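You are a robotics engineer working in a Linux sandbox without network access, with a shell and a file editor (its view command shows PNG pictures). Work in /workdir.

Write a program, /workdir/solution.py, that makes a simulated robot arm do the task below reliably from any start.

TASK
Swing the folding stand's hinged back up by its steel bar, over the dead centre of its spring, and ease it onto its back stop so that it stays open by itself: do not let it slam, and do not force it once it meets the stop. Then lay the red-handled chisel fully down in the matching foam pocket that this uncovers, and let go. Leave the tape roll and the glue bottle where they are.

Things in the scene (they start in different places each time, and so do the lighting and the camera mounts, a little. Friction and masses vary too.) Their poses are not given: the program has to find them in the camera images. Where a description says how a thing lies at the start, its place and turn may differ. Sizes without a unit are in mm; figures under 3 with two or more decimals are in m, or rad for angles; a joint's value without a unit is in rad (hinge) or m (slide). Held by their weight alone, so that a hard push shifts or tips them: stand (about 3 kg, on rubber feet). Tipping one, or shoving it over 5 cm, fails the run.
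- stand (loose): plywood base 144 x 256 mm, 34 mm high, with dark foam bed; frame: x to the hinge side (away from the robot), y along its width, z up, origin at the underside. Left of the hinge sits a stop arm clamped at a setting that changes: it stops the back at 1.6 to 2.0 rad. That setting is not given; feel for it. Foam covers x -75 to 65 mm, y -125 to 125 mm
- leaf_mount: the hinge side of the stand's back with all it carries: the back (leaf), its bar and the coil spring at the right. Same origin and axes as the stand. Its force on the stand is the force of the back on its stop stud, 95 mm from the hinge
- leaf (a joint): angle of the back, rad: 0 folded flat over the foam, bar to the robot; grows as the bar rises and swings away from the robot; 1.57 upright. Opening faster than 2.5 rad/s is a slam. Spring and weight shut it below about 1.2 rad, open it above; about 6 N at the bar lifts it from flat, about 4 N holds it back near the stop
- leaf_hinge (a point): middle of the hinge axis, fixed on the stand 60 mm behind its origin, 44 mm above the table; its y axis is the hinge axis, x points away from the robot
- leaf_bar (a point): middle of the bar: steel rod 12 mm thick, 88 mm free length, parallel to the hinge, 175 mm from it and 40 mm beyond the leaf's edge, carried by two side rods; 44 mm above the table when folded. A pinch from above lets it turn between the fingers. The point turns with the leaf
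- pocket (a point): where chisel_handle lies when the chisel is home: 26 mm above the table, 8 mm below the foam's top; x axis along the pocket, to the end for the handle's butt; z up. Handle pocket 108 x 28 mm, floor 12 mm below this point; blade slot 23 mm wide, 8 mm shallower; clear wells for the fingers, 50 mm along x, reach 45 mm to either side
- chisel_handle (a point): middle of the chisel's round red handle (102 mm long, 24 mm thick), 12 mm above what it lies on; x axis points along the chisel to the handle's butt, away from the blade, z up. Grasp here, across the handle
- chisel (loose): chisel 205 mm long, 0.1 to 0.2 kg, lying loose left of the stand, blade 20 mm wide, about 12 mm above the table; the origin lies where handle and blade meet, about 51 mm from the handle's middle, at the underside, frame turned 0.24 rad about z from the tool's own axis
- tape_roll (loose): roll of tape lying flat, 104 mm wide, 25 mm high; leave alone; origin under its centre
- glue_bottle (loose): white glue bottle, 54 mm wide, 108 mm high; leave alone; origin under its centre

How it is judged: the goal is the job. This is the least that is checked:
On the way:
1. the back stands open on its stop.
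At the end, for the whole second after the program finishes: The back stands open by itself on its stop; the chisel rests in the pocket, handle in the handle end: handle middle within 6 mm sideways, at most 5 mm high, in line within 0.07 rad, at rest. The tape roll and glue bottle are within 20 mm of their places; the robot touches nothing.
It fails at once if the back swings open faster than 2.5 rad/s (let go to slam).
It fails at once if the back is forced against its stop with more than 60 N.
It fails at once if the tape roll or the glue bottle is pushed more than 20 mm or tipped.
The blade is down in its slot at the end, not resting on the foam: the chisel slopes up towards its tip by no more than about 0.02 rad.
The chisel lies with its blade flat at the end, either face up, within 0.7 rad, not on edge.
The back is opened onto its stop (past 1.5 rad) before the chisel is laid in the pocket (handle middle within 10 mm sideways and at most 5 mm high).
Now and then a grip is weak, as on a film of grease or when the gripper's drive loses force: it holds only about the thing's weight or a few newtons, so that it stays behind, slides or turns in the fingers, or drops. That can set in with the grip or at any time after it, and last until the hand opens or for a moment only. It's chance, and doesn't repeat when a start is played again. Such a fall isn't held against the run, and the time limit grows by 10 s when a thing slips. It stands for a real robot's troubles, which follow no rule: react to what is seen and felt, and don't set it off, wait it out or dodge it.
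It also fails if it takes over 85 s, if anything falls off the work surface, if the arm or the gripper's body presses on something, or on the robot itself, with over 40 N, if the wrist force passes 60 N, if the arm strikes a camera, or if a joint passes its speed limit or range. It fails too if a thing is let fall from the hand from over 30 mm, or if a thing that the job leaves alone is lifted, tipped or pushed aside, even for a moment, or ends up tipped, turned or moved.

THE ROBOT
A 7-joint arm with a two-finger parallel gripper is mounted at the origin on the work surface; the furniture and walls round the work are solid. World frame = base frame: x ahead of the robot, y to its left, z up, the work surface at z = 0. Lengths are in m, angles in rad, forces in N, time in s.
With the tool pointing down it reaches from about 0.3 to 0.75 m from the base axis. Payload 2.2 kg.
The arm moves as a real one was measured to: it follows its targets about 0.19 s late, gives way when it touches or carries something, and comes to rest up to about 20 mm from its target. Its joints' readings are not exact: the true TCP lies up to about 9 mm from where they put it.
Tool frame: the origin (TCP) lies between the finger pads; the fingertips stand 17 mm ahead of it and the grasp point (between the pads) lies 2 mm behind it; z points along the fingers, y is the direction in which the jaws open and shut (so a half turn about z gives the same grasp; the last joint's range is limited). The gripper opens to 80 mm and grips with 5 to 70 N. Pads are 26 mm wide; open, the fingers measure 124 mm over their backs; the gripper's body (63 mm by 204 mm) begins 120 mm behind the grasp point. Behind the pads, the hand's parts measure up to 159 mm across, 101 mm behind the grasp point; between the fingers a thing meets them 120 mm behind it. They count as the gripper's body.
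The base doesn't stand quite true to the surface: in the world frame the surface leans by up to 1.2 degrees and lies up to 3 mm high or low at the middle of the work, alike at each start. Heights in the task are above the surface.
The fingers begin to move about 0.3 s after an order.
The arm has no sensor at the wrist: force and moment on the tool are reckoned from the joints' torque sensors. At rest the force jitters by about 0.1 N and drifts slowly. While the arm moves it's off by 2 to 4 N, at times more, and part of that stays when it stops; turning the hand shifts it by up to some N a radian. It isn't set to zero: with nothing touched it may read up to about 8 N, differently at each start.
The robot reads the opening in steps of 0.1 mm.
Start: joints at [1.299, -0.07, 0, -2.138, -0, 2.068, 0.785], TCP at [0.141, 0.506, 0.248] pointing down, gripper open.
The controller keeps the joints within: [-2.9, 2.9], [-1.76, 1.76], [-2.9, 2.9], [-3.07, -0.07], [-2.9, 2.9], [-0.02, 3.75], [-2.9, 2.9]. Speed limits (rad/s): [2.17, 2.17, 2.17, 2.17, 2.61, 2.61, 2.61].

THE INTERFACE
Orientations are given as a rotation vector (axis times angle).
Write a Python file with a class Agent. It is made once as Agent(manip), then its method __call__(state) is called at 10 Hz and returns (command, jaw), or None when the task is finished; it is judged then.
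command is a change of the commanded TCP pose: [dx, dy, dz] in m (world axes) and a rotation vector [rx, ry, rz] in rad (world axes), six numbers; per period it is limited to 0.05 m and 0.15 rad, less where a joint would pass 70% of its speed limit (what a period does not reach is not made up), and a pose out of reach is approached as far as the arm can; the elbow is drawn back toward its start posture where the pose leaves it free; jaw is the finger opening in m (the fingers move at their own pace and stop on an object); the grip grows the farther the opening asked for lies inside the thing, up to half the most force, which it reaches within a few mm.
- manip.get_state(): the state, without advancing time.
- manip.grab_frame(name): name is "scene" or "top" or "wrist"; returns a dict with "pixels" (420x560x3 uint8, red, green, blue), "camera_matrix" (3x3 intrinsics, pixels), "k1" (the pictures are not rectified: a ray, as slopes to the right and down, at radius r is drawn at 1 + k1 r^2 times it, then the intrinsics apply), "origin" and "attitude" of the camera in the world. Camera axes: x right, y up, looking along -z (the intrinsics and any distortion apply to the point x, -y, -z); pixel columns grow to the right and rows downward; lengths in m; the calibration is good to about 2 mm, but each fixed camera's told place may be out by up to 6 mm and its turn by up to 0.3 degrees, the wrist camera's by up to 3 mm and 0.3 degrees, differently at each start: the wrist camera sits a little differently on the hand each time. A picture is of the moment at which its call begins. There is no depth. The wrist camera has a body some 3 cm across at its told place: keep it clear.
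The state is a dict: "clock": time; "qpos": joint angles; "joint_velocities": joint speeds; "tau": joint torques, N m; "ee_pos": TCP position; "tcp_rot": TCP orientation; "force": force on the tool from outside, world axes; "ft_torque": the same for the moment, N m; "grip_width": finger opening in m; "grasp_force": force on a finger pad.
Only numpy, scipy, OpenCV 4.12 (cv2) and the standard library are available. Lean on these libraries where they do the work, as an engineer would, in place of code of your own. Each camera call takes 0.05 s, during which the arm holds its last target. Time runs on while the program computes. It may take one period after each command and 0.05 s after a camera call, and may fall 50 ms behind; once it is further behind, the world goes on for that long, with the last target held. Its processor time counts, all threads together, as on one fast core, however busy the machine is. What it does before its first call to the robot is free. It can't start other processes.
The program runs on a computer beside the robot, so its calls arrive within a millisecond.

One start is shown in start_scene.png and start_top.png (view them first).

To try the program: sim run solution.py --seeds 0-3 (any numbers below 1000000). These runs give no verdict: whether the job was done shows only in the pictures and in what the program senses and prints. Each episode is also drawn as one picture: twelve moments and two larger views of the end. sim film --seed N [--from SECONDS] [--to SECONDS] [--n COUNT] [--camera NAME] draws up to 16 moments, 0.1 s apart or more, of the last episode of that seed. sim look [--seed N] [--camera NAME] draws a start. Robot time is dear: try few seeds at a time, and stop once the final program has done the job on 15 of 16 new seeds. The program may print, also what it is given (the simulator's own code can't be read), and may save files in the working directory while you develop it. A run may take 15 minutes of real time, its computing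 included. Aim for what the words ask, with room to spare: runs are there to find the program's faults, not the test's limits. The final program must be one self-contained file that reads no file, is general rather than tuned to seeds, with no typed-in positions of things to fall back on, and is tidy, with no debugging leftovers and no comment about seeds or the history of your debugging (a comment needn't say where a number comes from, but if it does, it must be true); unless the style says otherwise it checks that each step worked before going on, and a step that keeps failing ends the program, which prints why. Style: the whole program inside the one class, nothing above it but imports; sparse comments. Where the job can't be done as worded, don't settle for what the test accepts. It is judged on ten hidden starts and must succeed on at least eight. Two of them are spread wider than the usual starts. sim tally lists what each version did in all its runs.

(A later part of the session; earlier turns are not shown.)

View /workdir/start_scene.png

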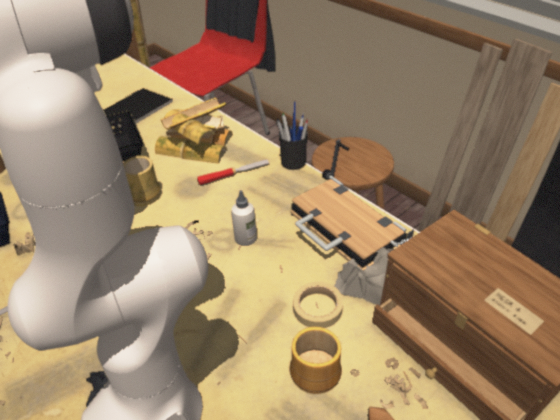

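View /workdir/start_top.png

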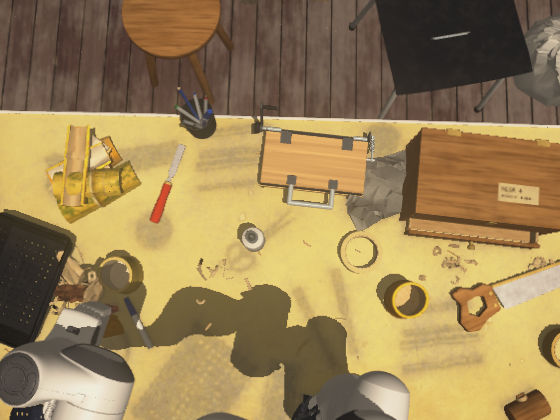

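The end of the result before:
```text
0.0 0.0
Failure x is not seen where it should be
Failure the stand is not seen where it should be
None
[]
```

```bash
cd /workdir; md5sum solution.py; sim run solution.py --seeds 100-103
```

```text
175bf0185d7f223b992aa1f55eba0ef3  solution.py
seed 100: ran (51.57 s, 0.72 s of it while the program computed)
  peaks (forces smoothed over 0.04 s; joint_speed as a share of its limit): {'wrist_N': 6.95, 'joint_speed': 0.47}
  printed:
    16.2 s, the back rests on its stop at 1.99 rad
    30.2 s, stowing the chisel: the grip on the chisel is weak
    Done: the back is open and the chisel lies in its pocket.
seed 101: ran (34.68 s, 0.47 s of it while the program computed)
  peaks (forces smoothed over 0.04 s; joint_speed as a share of its limit): {'wrist_N': 6.87, 'joint_speed': 0.48}
  printed:
    14.0 s, the back rests on its stop at 1.71 rad
    Done: the back is open and the chisel lies in its pocket.
seed 102: ran (40.98 s, 0.48 s of it while the program computed)
  peaks (forces smoothed over 0.04 s; joint_speed as a share of its limit): {'wrist_N': 6.61, 'joint_speed': 0.52}
  printed:
    15.4 s, the back rests on its stop at 1.90 rad
    Done: the back is open and the chisel lies in its pocket.
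seed 103: ran (40.48 s, 0.48 s of it while the program computed)
  peaks (forces smoothed over 0.04 s; joint_speed as a share of its limit): {'wrist_N': 7.06, 'joint_speed': 0.49}
  printed:
    16.1 s, the back rests on its stop at 1.94 rad
    Done: the back is open and the chisel lies in its pocket.
seed 100 drawn, picture: /workdir/pics/film_30_100.png
seed 101 drawn, picture: /workdir/pics/film_30_101.png
seed 102 drawn, picture: /workdir/pics/film_30_102.png
seed 103 drawn, picture: /workdir/pics/film_30_103.png
4 run
```

View /workdir/pics/film_30_100.png

View /workdir/pics/film_30_101.png

View /workdir/pics/film_30_102.png

View /workdir/pics/film_30_103.png

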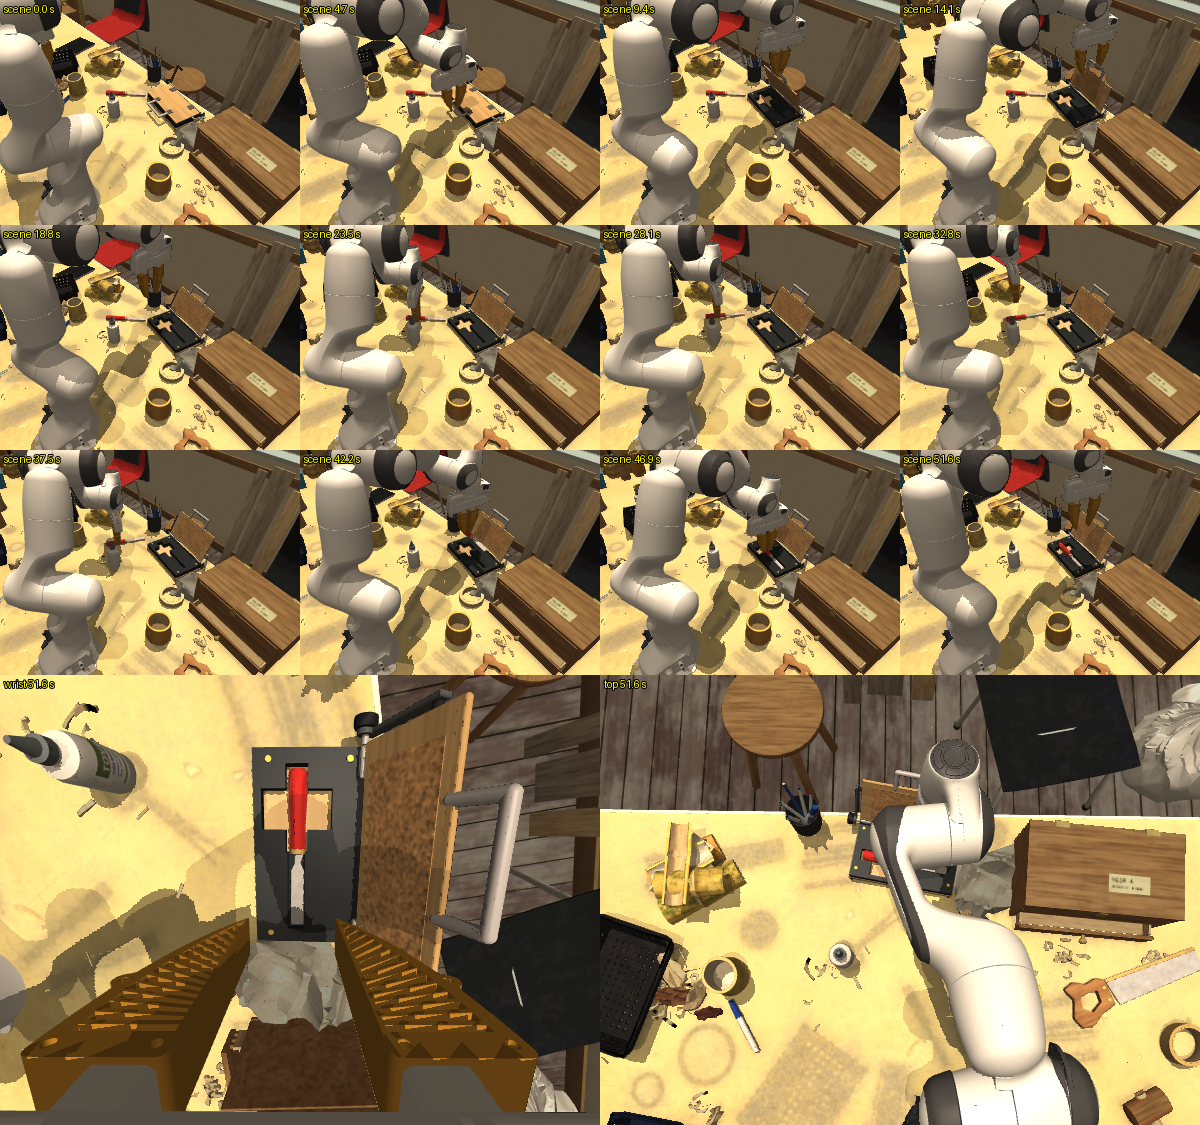

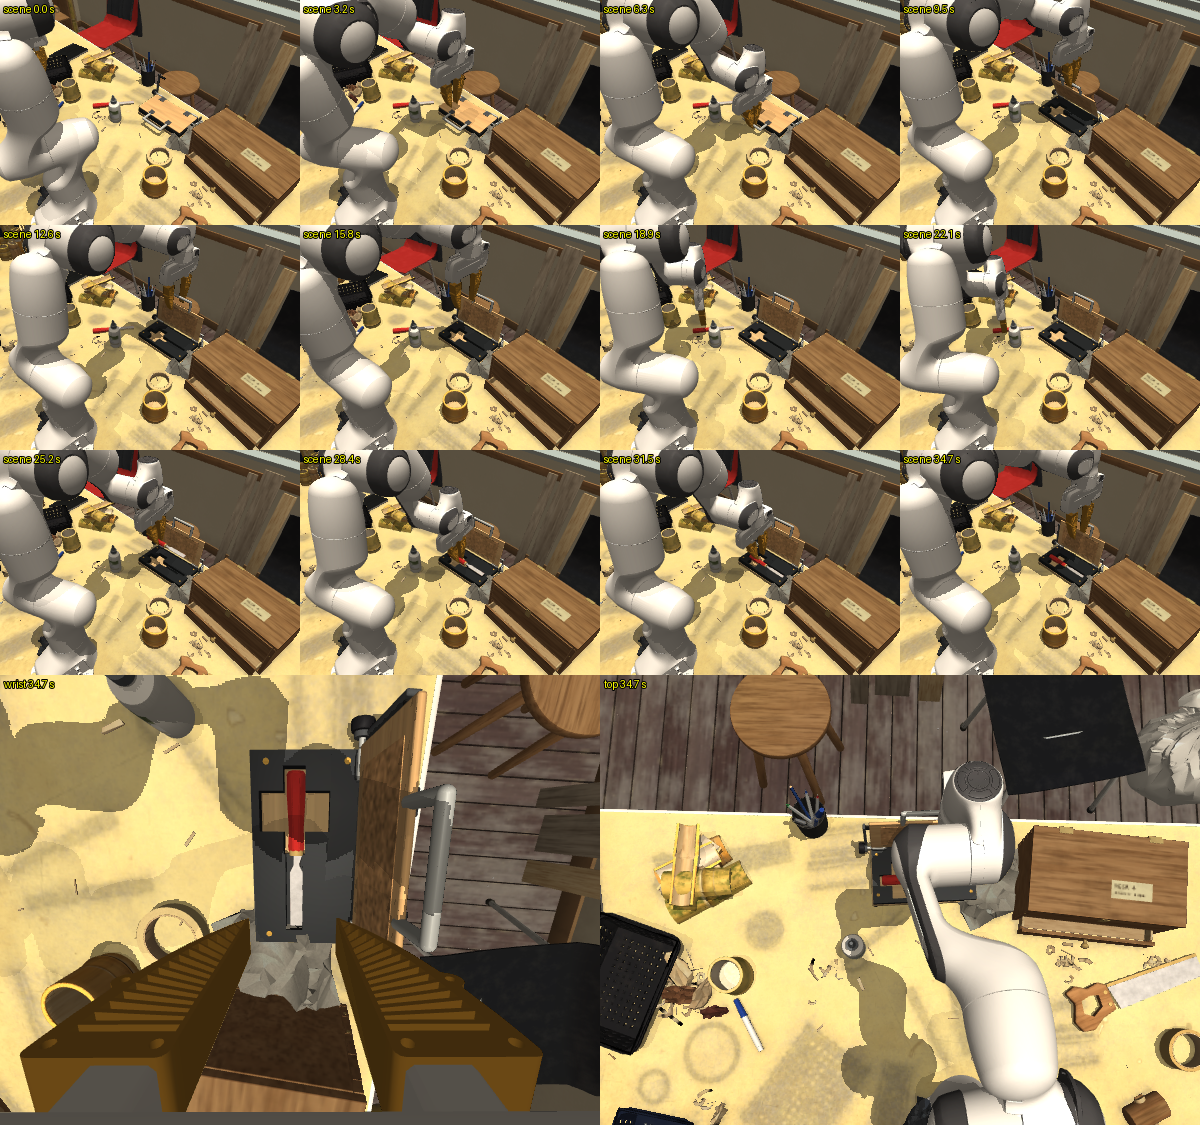

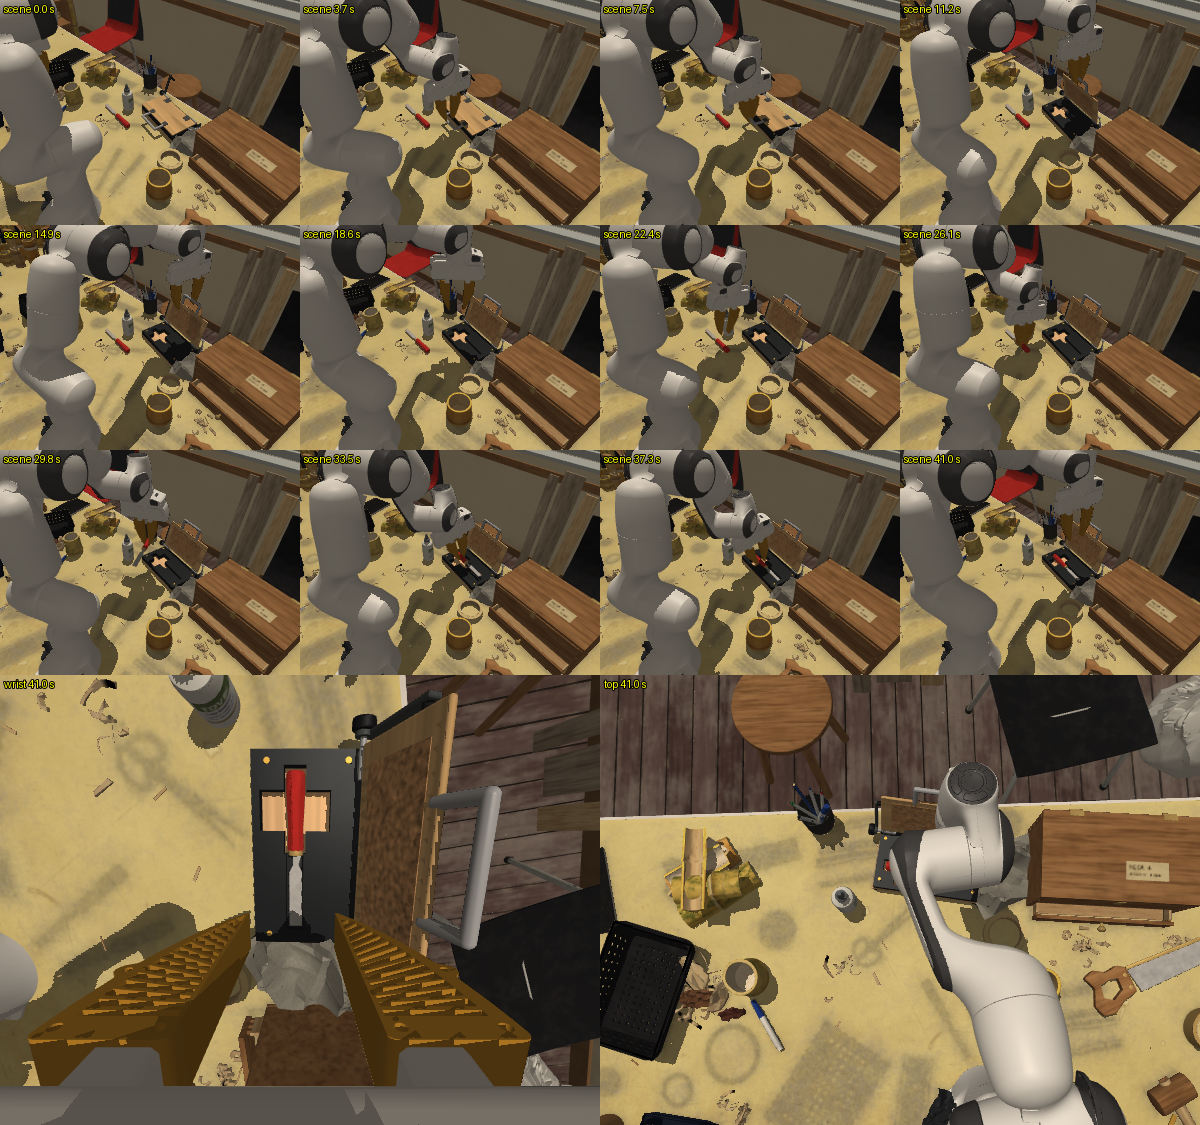

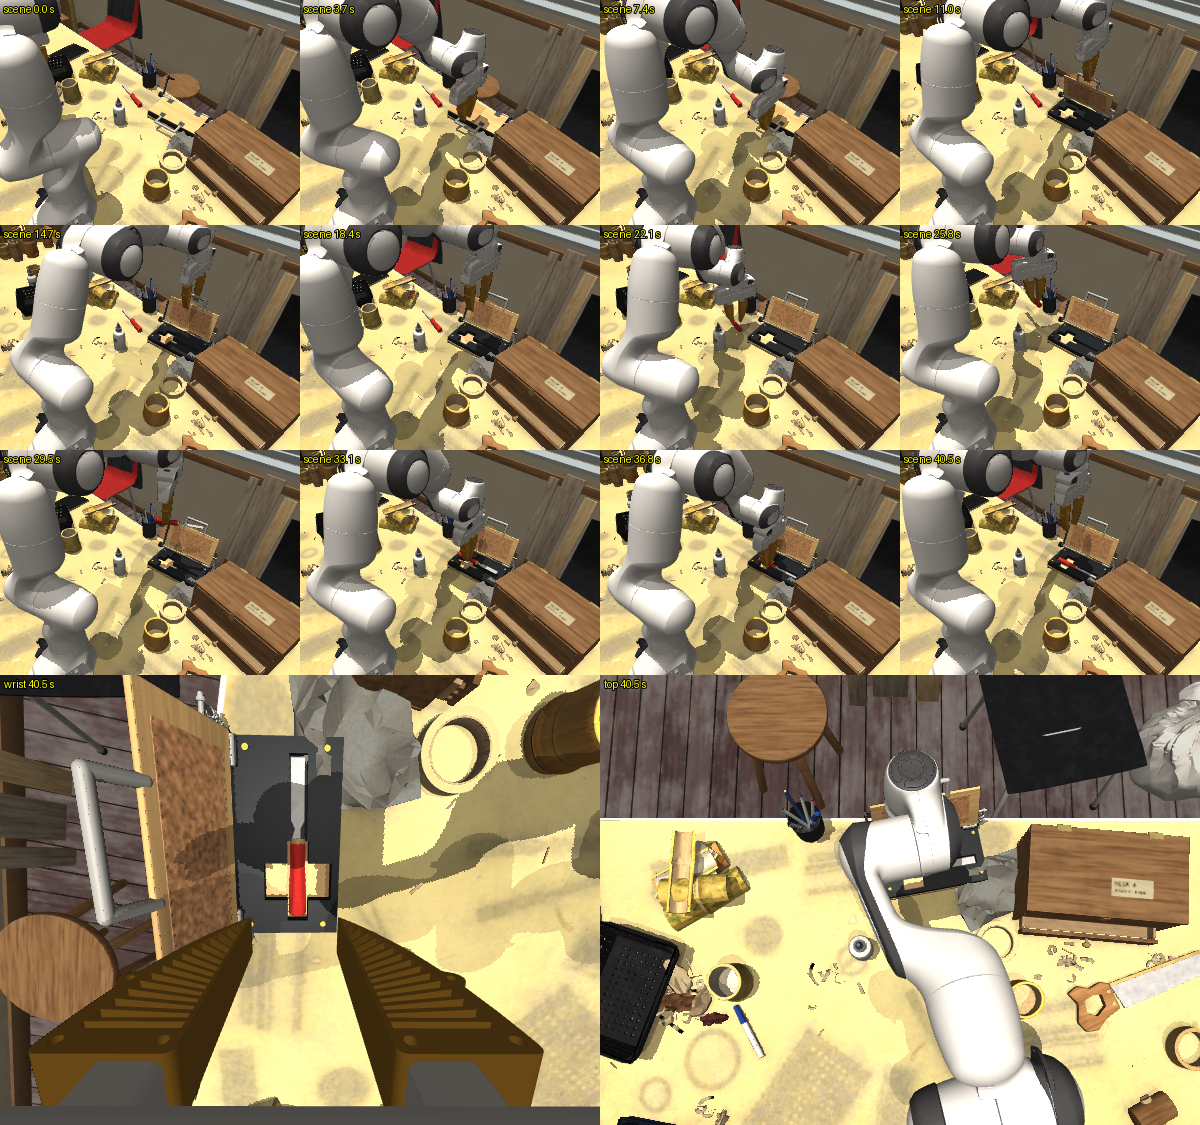

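```bash
cd /workdir; sim run solution.py --seeds 104-107
```

```text
seed 104: ran (36.13 s, 0.47 s of it while the program computed)
  peaks (forces smoothed over 0.04 s; joint_speed as a share of its limit): {'wrist_N': 6.5, 'joint_speed': 0.49}
  printed:
    15.9 s, the back rests on its stop at 1.99 rad
    Done: the back is open and the chisel lies in its pocket.
seed 105: ran (51.12 s, 0.82 s of it while the program computed)
  peaks (forces smoothed over 0.04 s; joint_speed as a share of its limit): {'wrist_N': 7.16, 'joint_speed': 0.58}
  printed:
    14.5 s, the back rests on its stop at 1.75 rad
    29.4 s, stowing the chisel: the chisel moved in the fingers
    Done: the back is open and the chisel lies in its pocket.
seed 106: ran (38.75 s, 0.5 s of it while the program computed)
  peaks (forces smoothed over 0.04 s; joint_speed as a share of its limit): {'wrist_N': 7.95, 'joint_speed': 0.51}
  printed:
    16.1 s, the back rests on its stop at 1.98 rad
    Done: the back is open and the chisel lies in its pocket.
seed 107: ran (38.97 s, 0.47 s of it while the program computed)
  peaks (forces smoothed over 0.04 s; joint_speed as a share of its limit): {'wrist_N': 7.29, 'joint_speed': 0.49}
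  printed:
    14.6 s, the back rests on its stop at 1.77 rad
    Done: the back is open and the chisel lies in its pocket.
seed 104 drawn, picture: /workdir/pics/film_34_104.png
seed 105 drawn, picture: /workdir/pics/film_34_105.png
seed 106 drawn, picture: /workdir/pics/film_34_106.png
seed 107 drawn, picture: /workdir/pics/film_34_107.png
4 run
```

View /workdir/pics/film_34_104.png

View /workdir/pics/film_34_105.png

View /workdir/pics/film_34_106.png

View /workdir/pics/film_34_107.png

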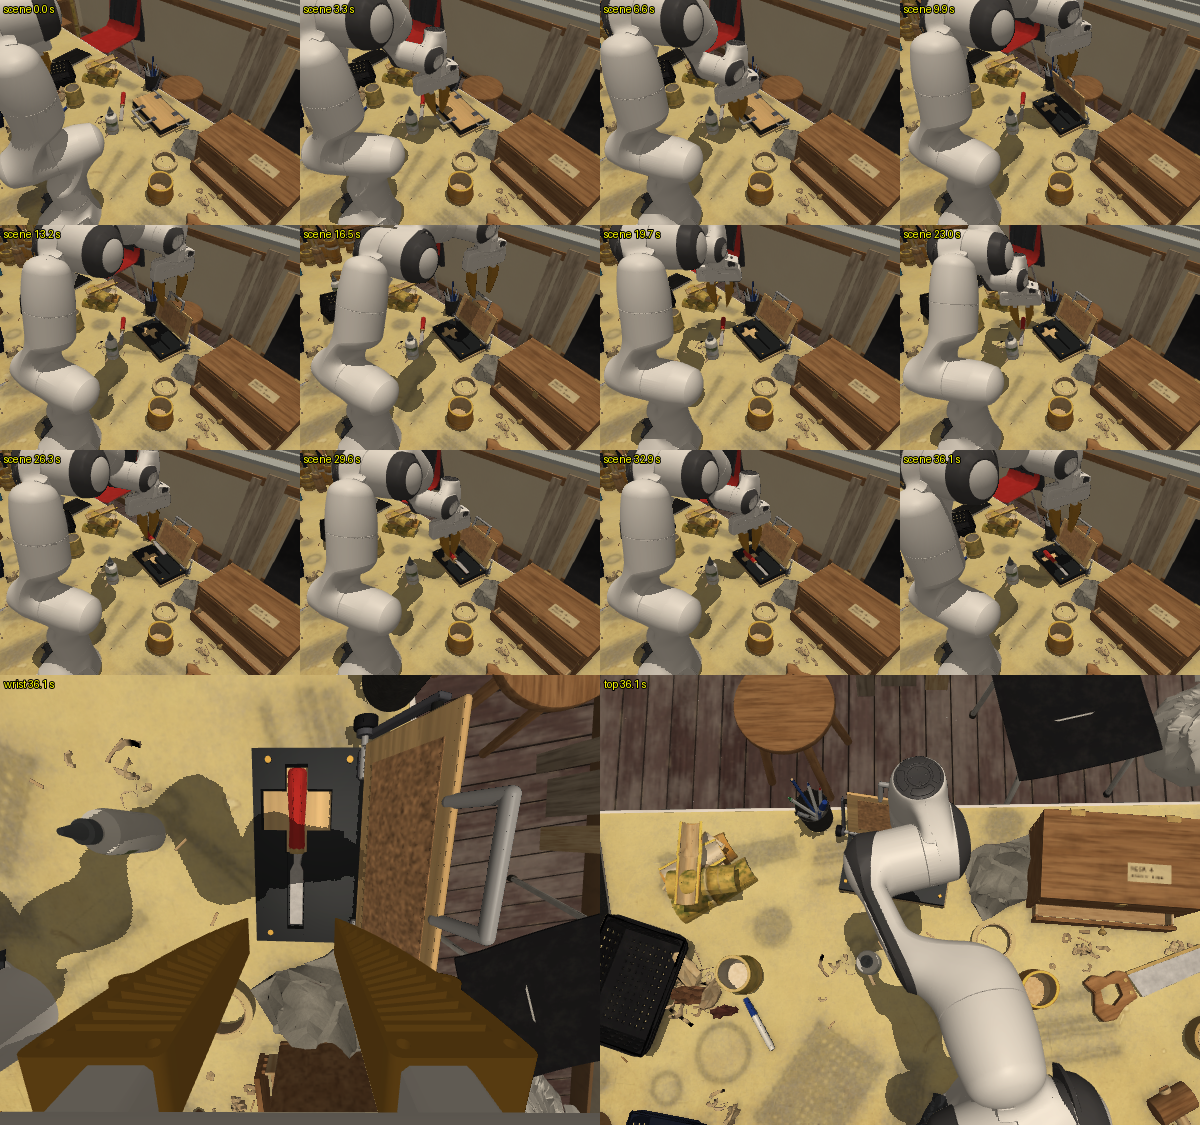

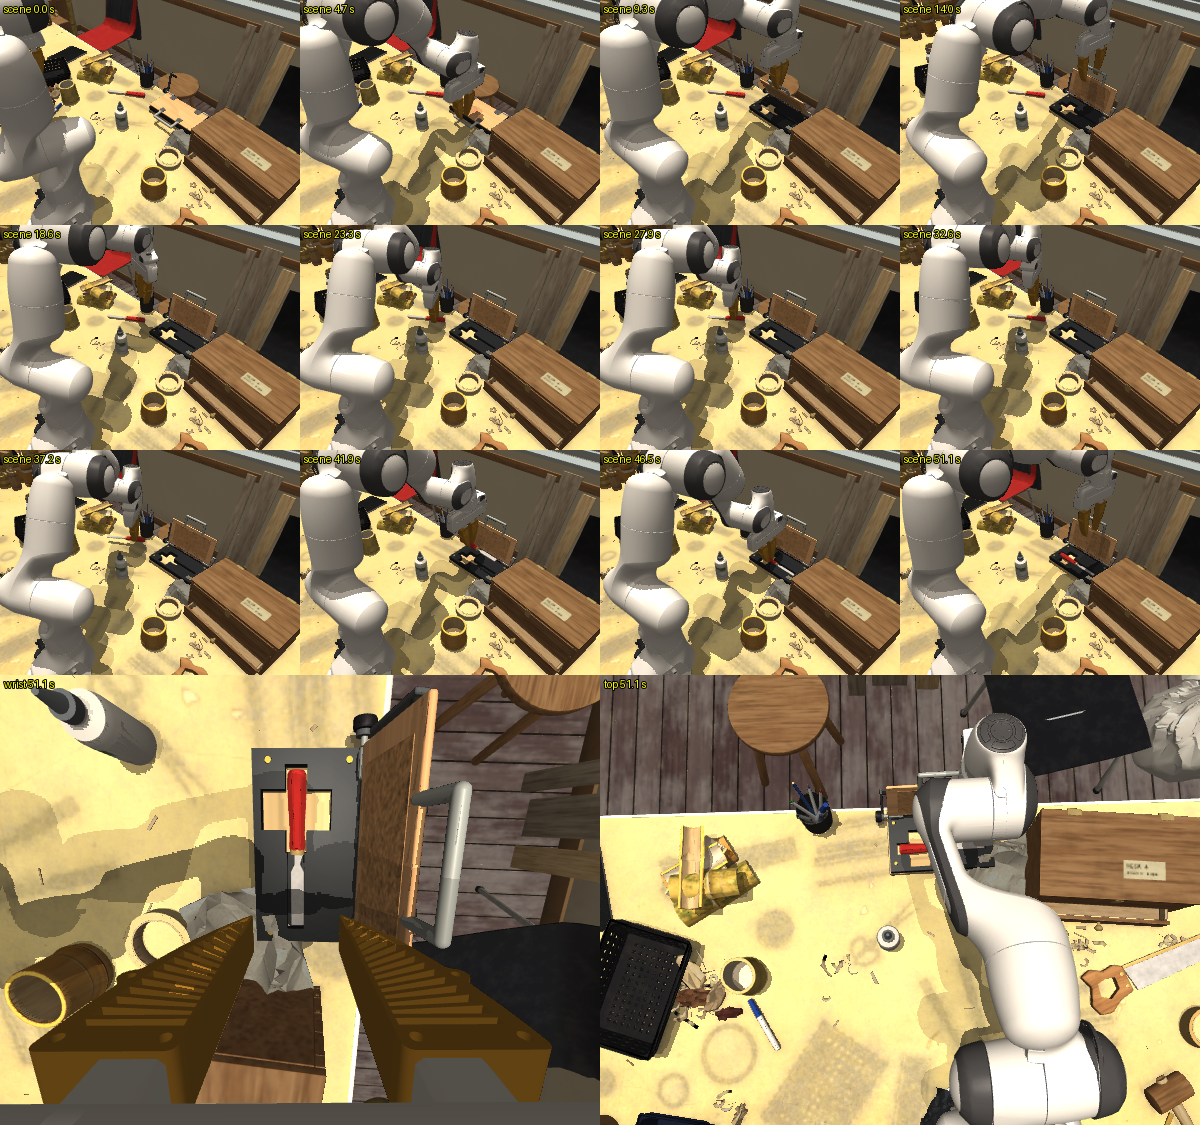

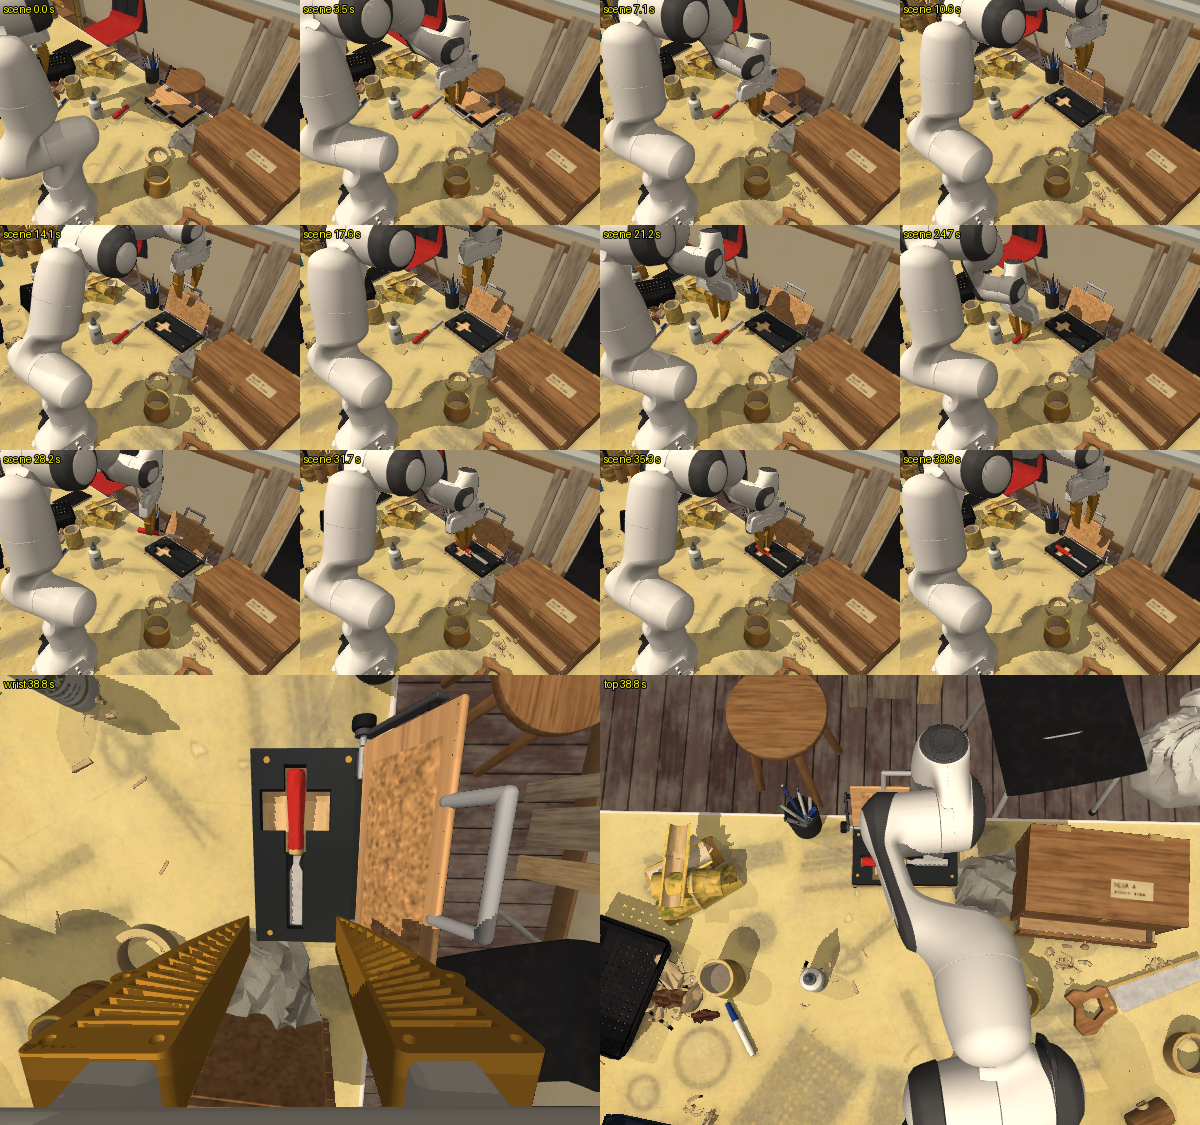

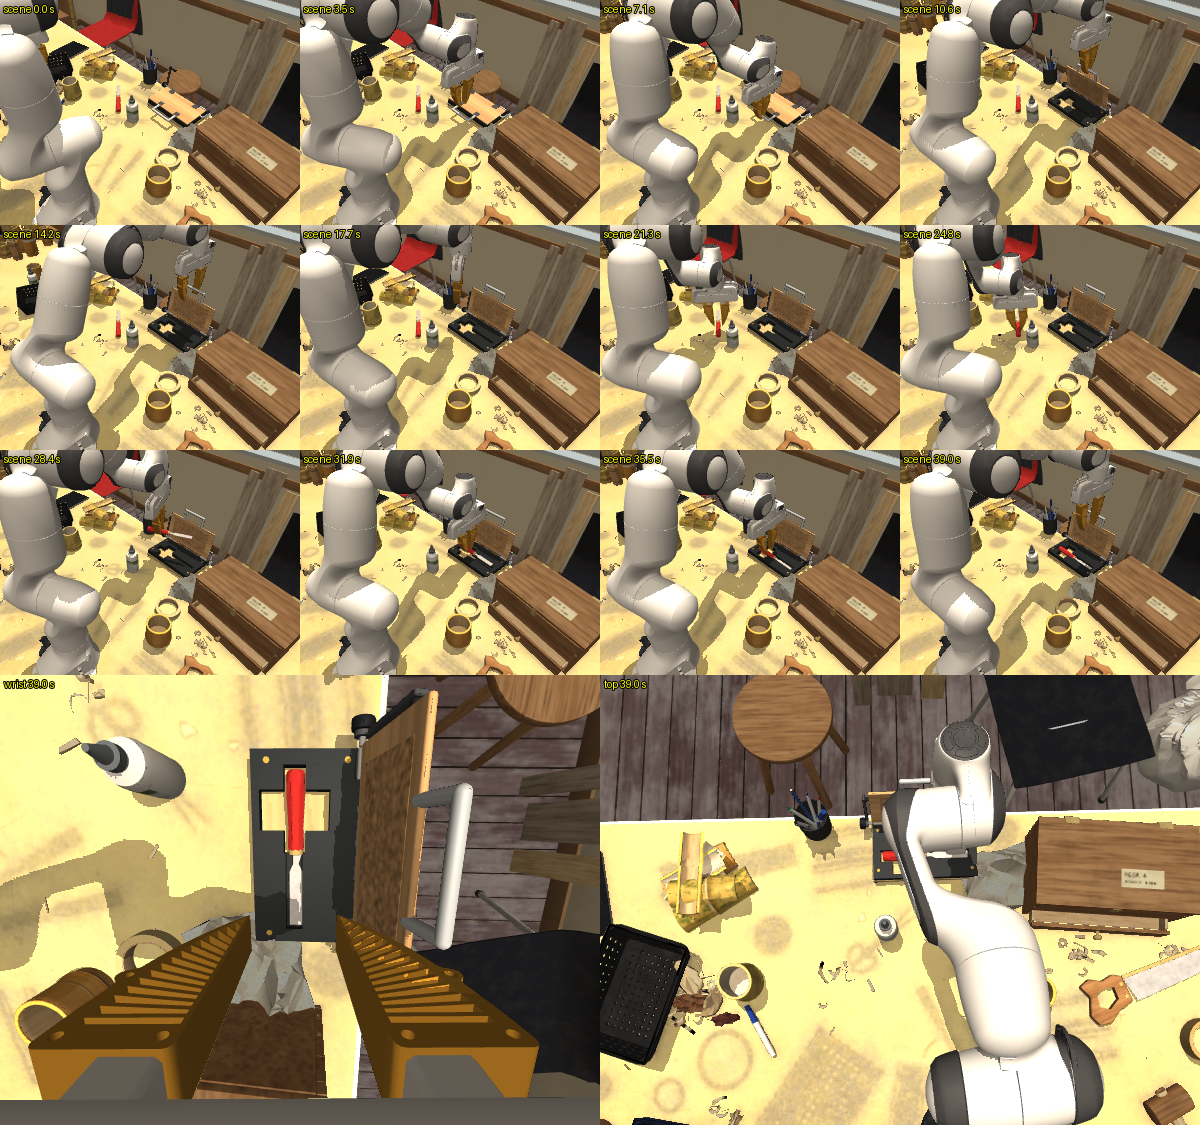

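```bash
cd /workdir; sim film --seed 105 --from 23.5 --to 29.5 --n 16 --camera wrist
```

```bash
cd /workdir; sim run solution.py --seeds 108-111
```

```text
picture: /workdir/pics/part_5_105.png
```

```text
seed 108: ran (35.25 s, 0.5 s of it while the program computed)
  peaks (forces smoothed over 0.04 s; joint_speed as a share of its limit): {'wrist_N': 6.98, 'joint_speed': 0.49}
  printed:
    14.0 s, the back rests on its stop at 1.70 rad
    Done: the back is open and the chisel lies in its pocket.
seed 109: ran (39.54 s, 0.49 s of it while the program computed)
  peaks (forces smoothed over 0.04 s; joint_speed as a share of its limit): {'wrist_N': 6.72, 'joint_speed': 0.49}
  printed:
    15.0 s, the back rests on its stop at 1.84 rad
    Done: the back is open and the chisel lies in its pocket.
seed 110: ran (51.07 s, 0.87 s of it while the program computed)
  peaks (forces smoothed over 0.04 s; joint_speed as a share of its limit): {'wrist_N': 8.63, 'joint_speed': 0.59}
  printed:
    13.8 s, the back rests on its stop at 1.70 rad
    29.3 s, stowing the chisel: the chisel moved in the fingers
    Done: the back is open and the chisel lies in its pocket.
seed 111: ran (53.33 s, 0.83 s of it while the program computed)
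  peaks (forces smoothed over 0.04 s; joint_speed as a share of its limit): {'wrist_N': 6.8, 'joint_speed': 0.61}
  printed:
    15.7 s, the back rests on its stop at 1.91 rad
    31.9 s, stowing the chisel: the chisel moved in the fingers
    Done: the back is open and the chisel lies in its pocket.
seed 108 drawn, picture: /workdir/pics/film_38_108.png
seed 109 drawn, picture: /workdir/pics/film_38_109.png
seed 110 drawn, picture: /workdir/pics/film_38_110.png
seed 111 drawn, picture: /workdir/pics/film_38_111.png
4 run
```

View /workdir/pics/part_5_105.png

View /workdir/pics/film_38_108.png

View /workdir/pics/film_38_109.png

View /workdir/pics/film_38_110.png

View /workdir/pics/film_38_111.png

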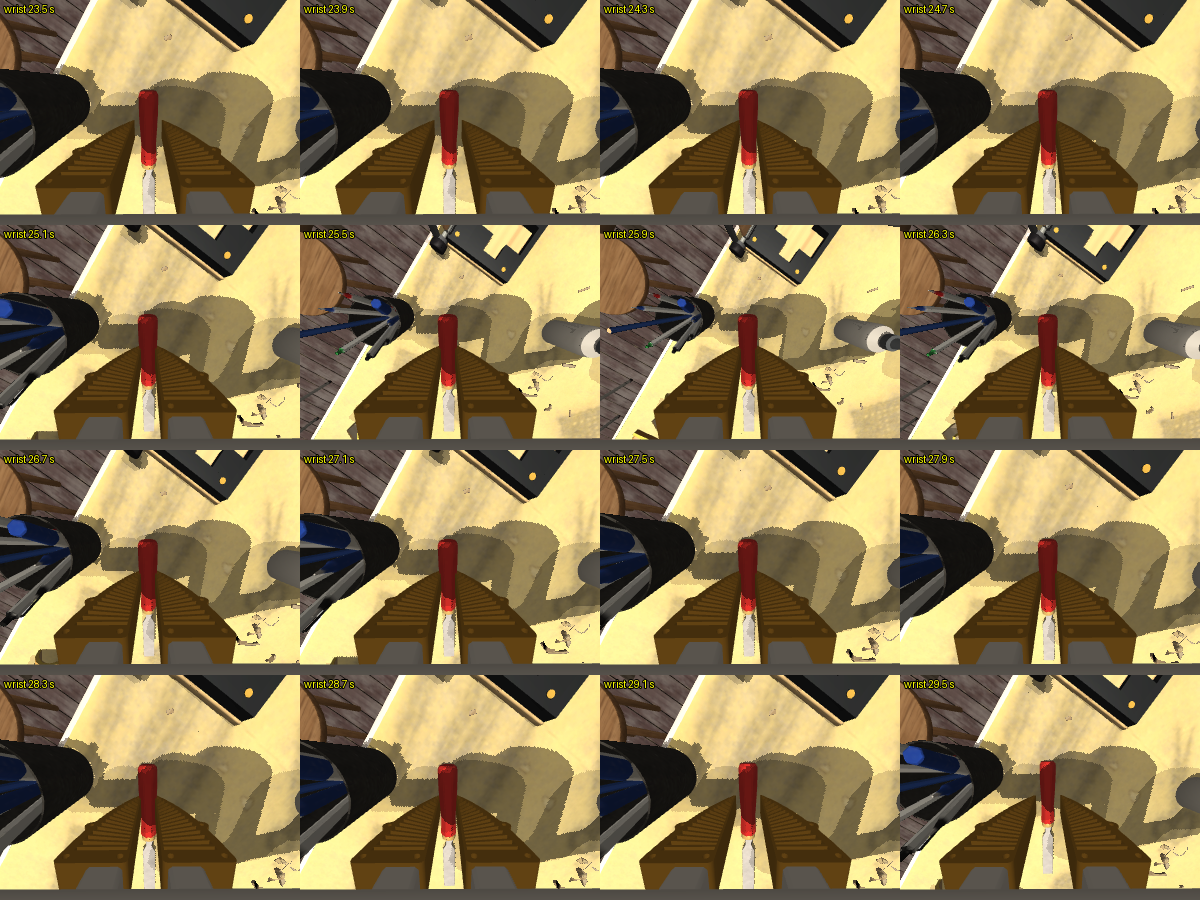

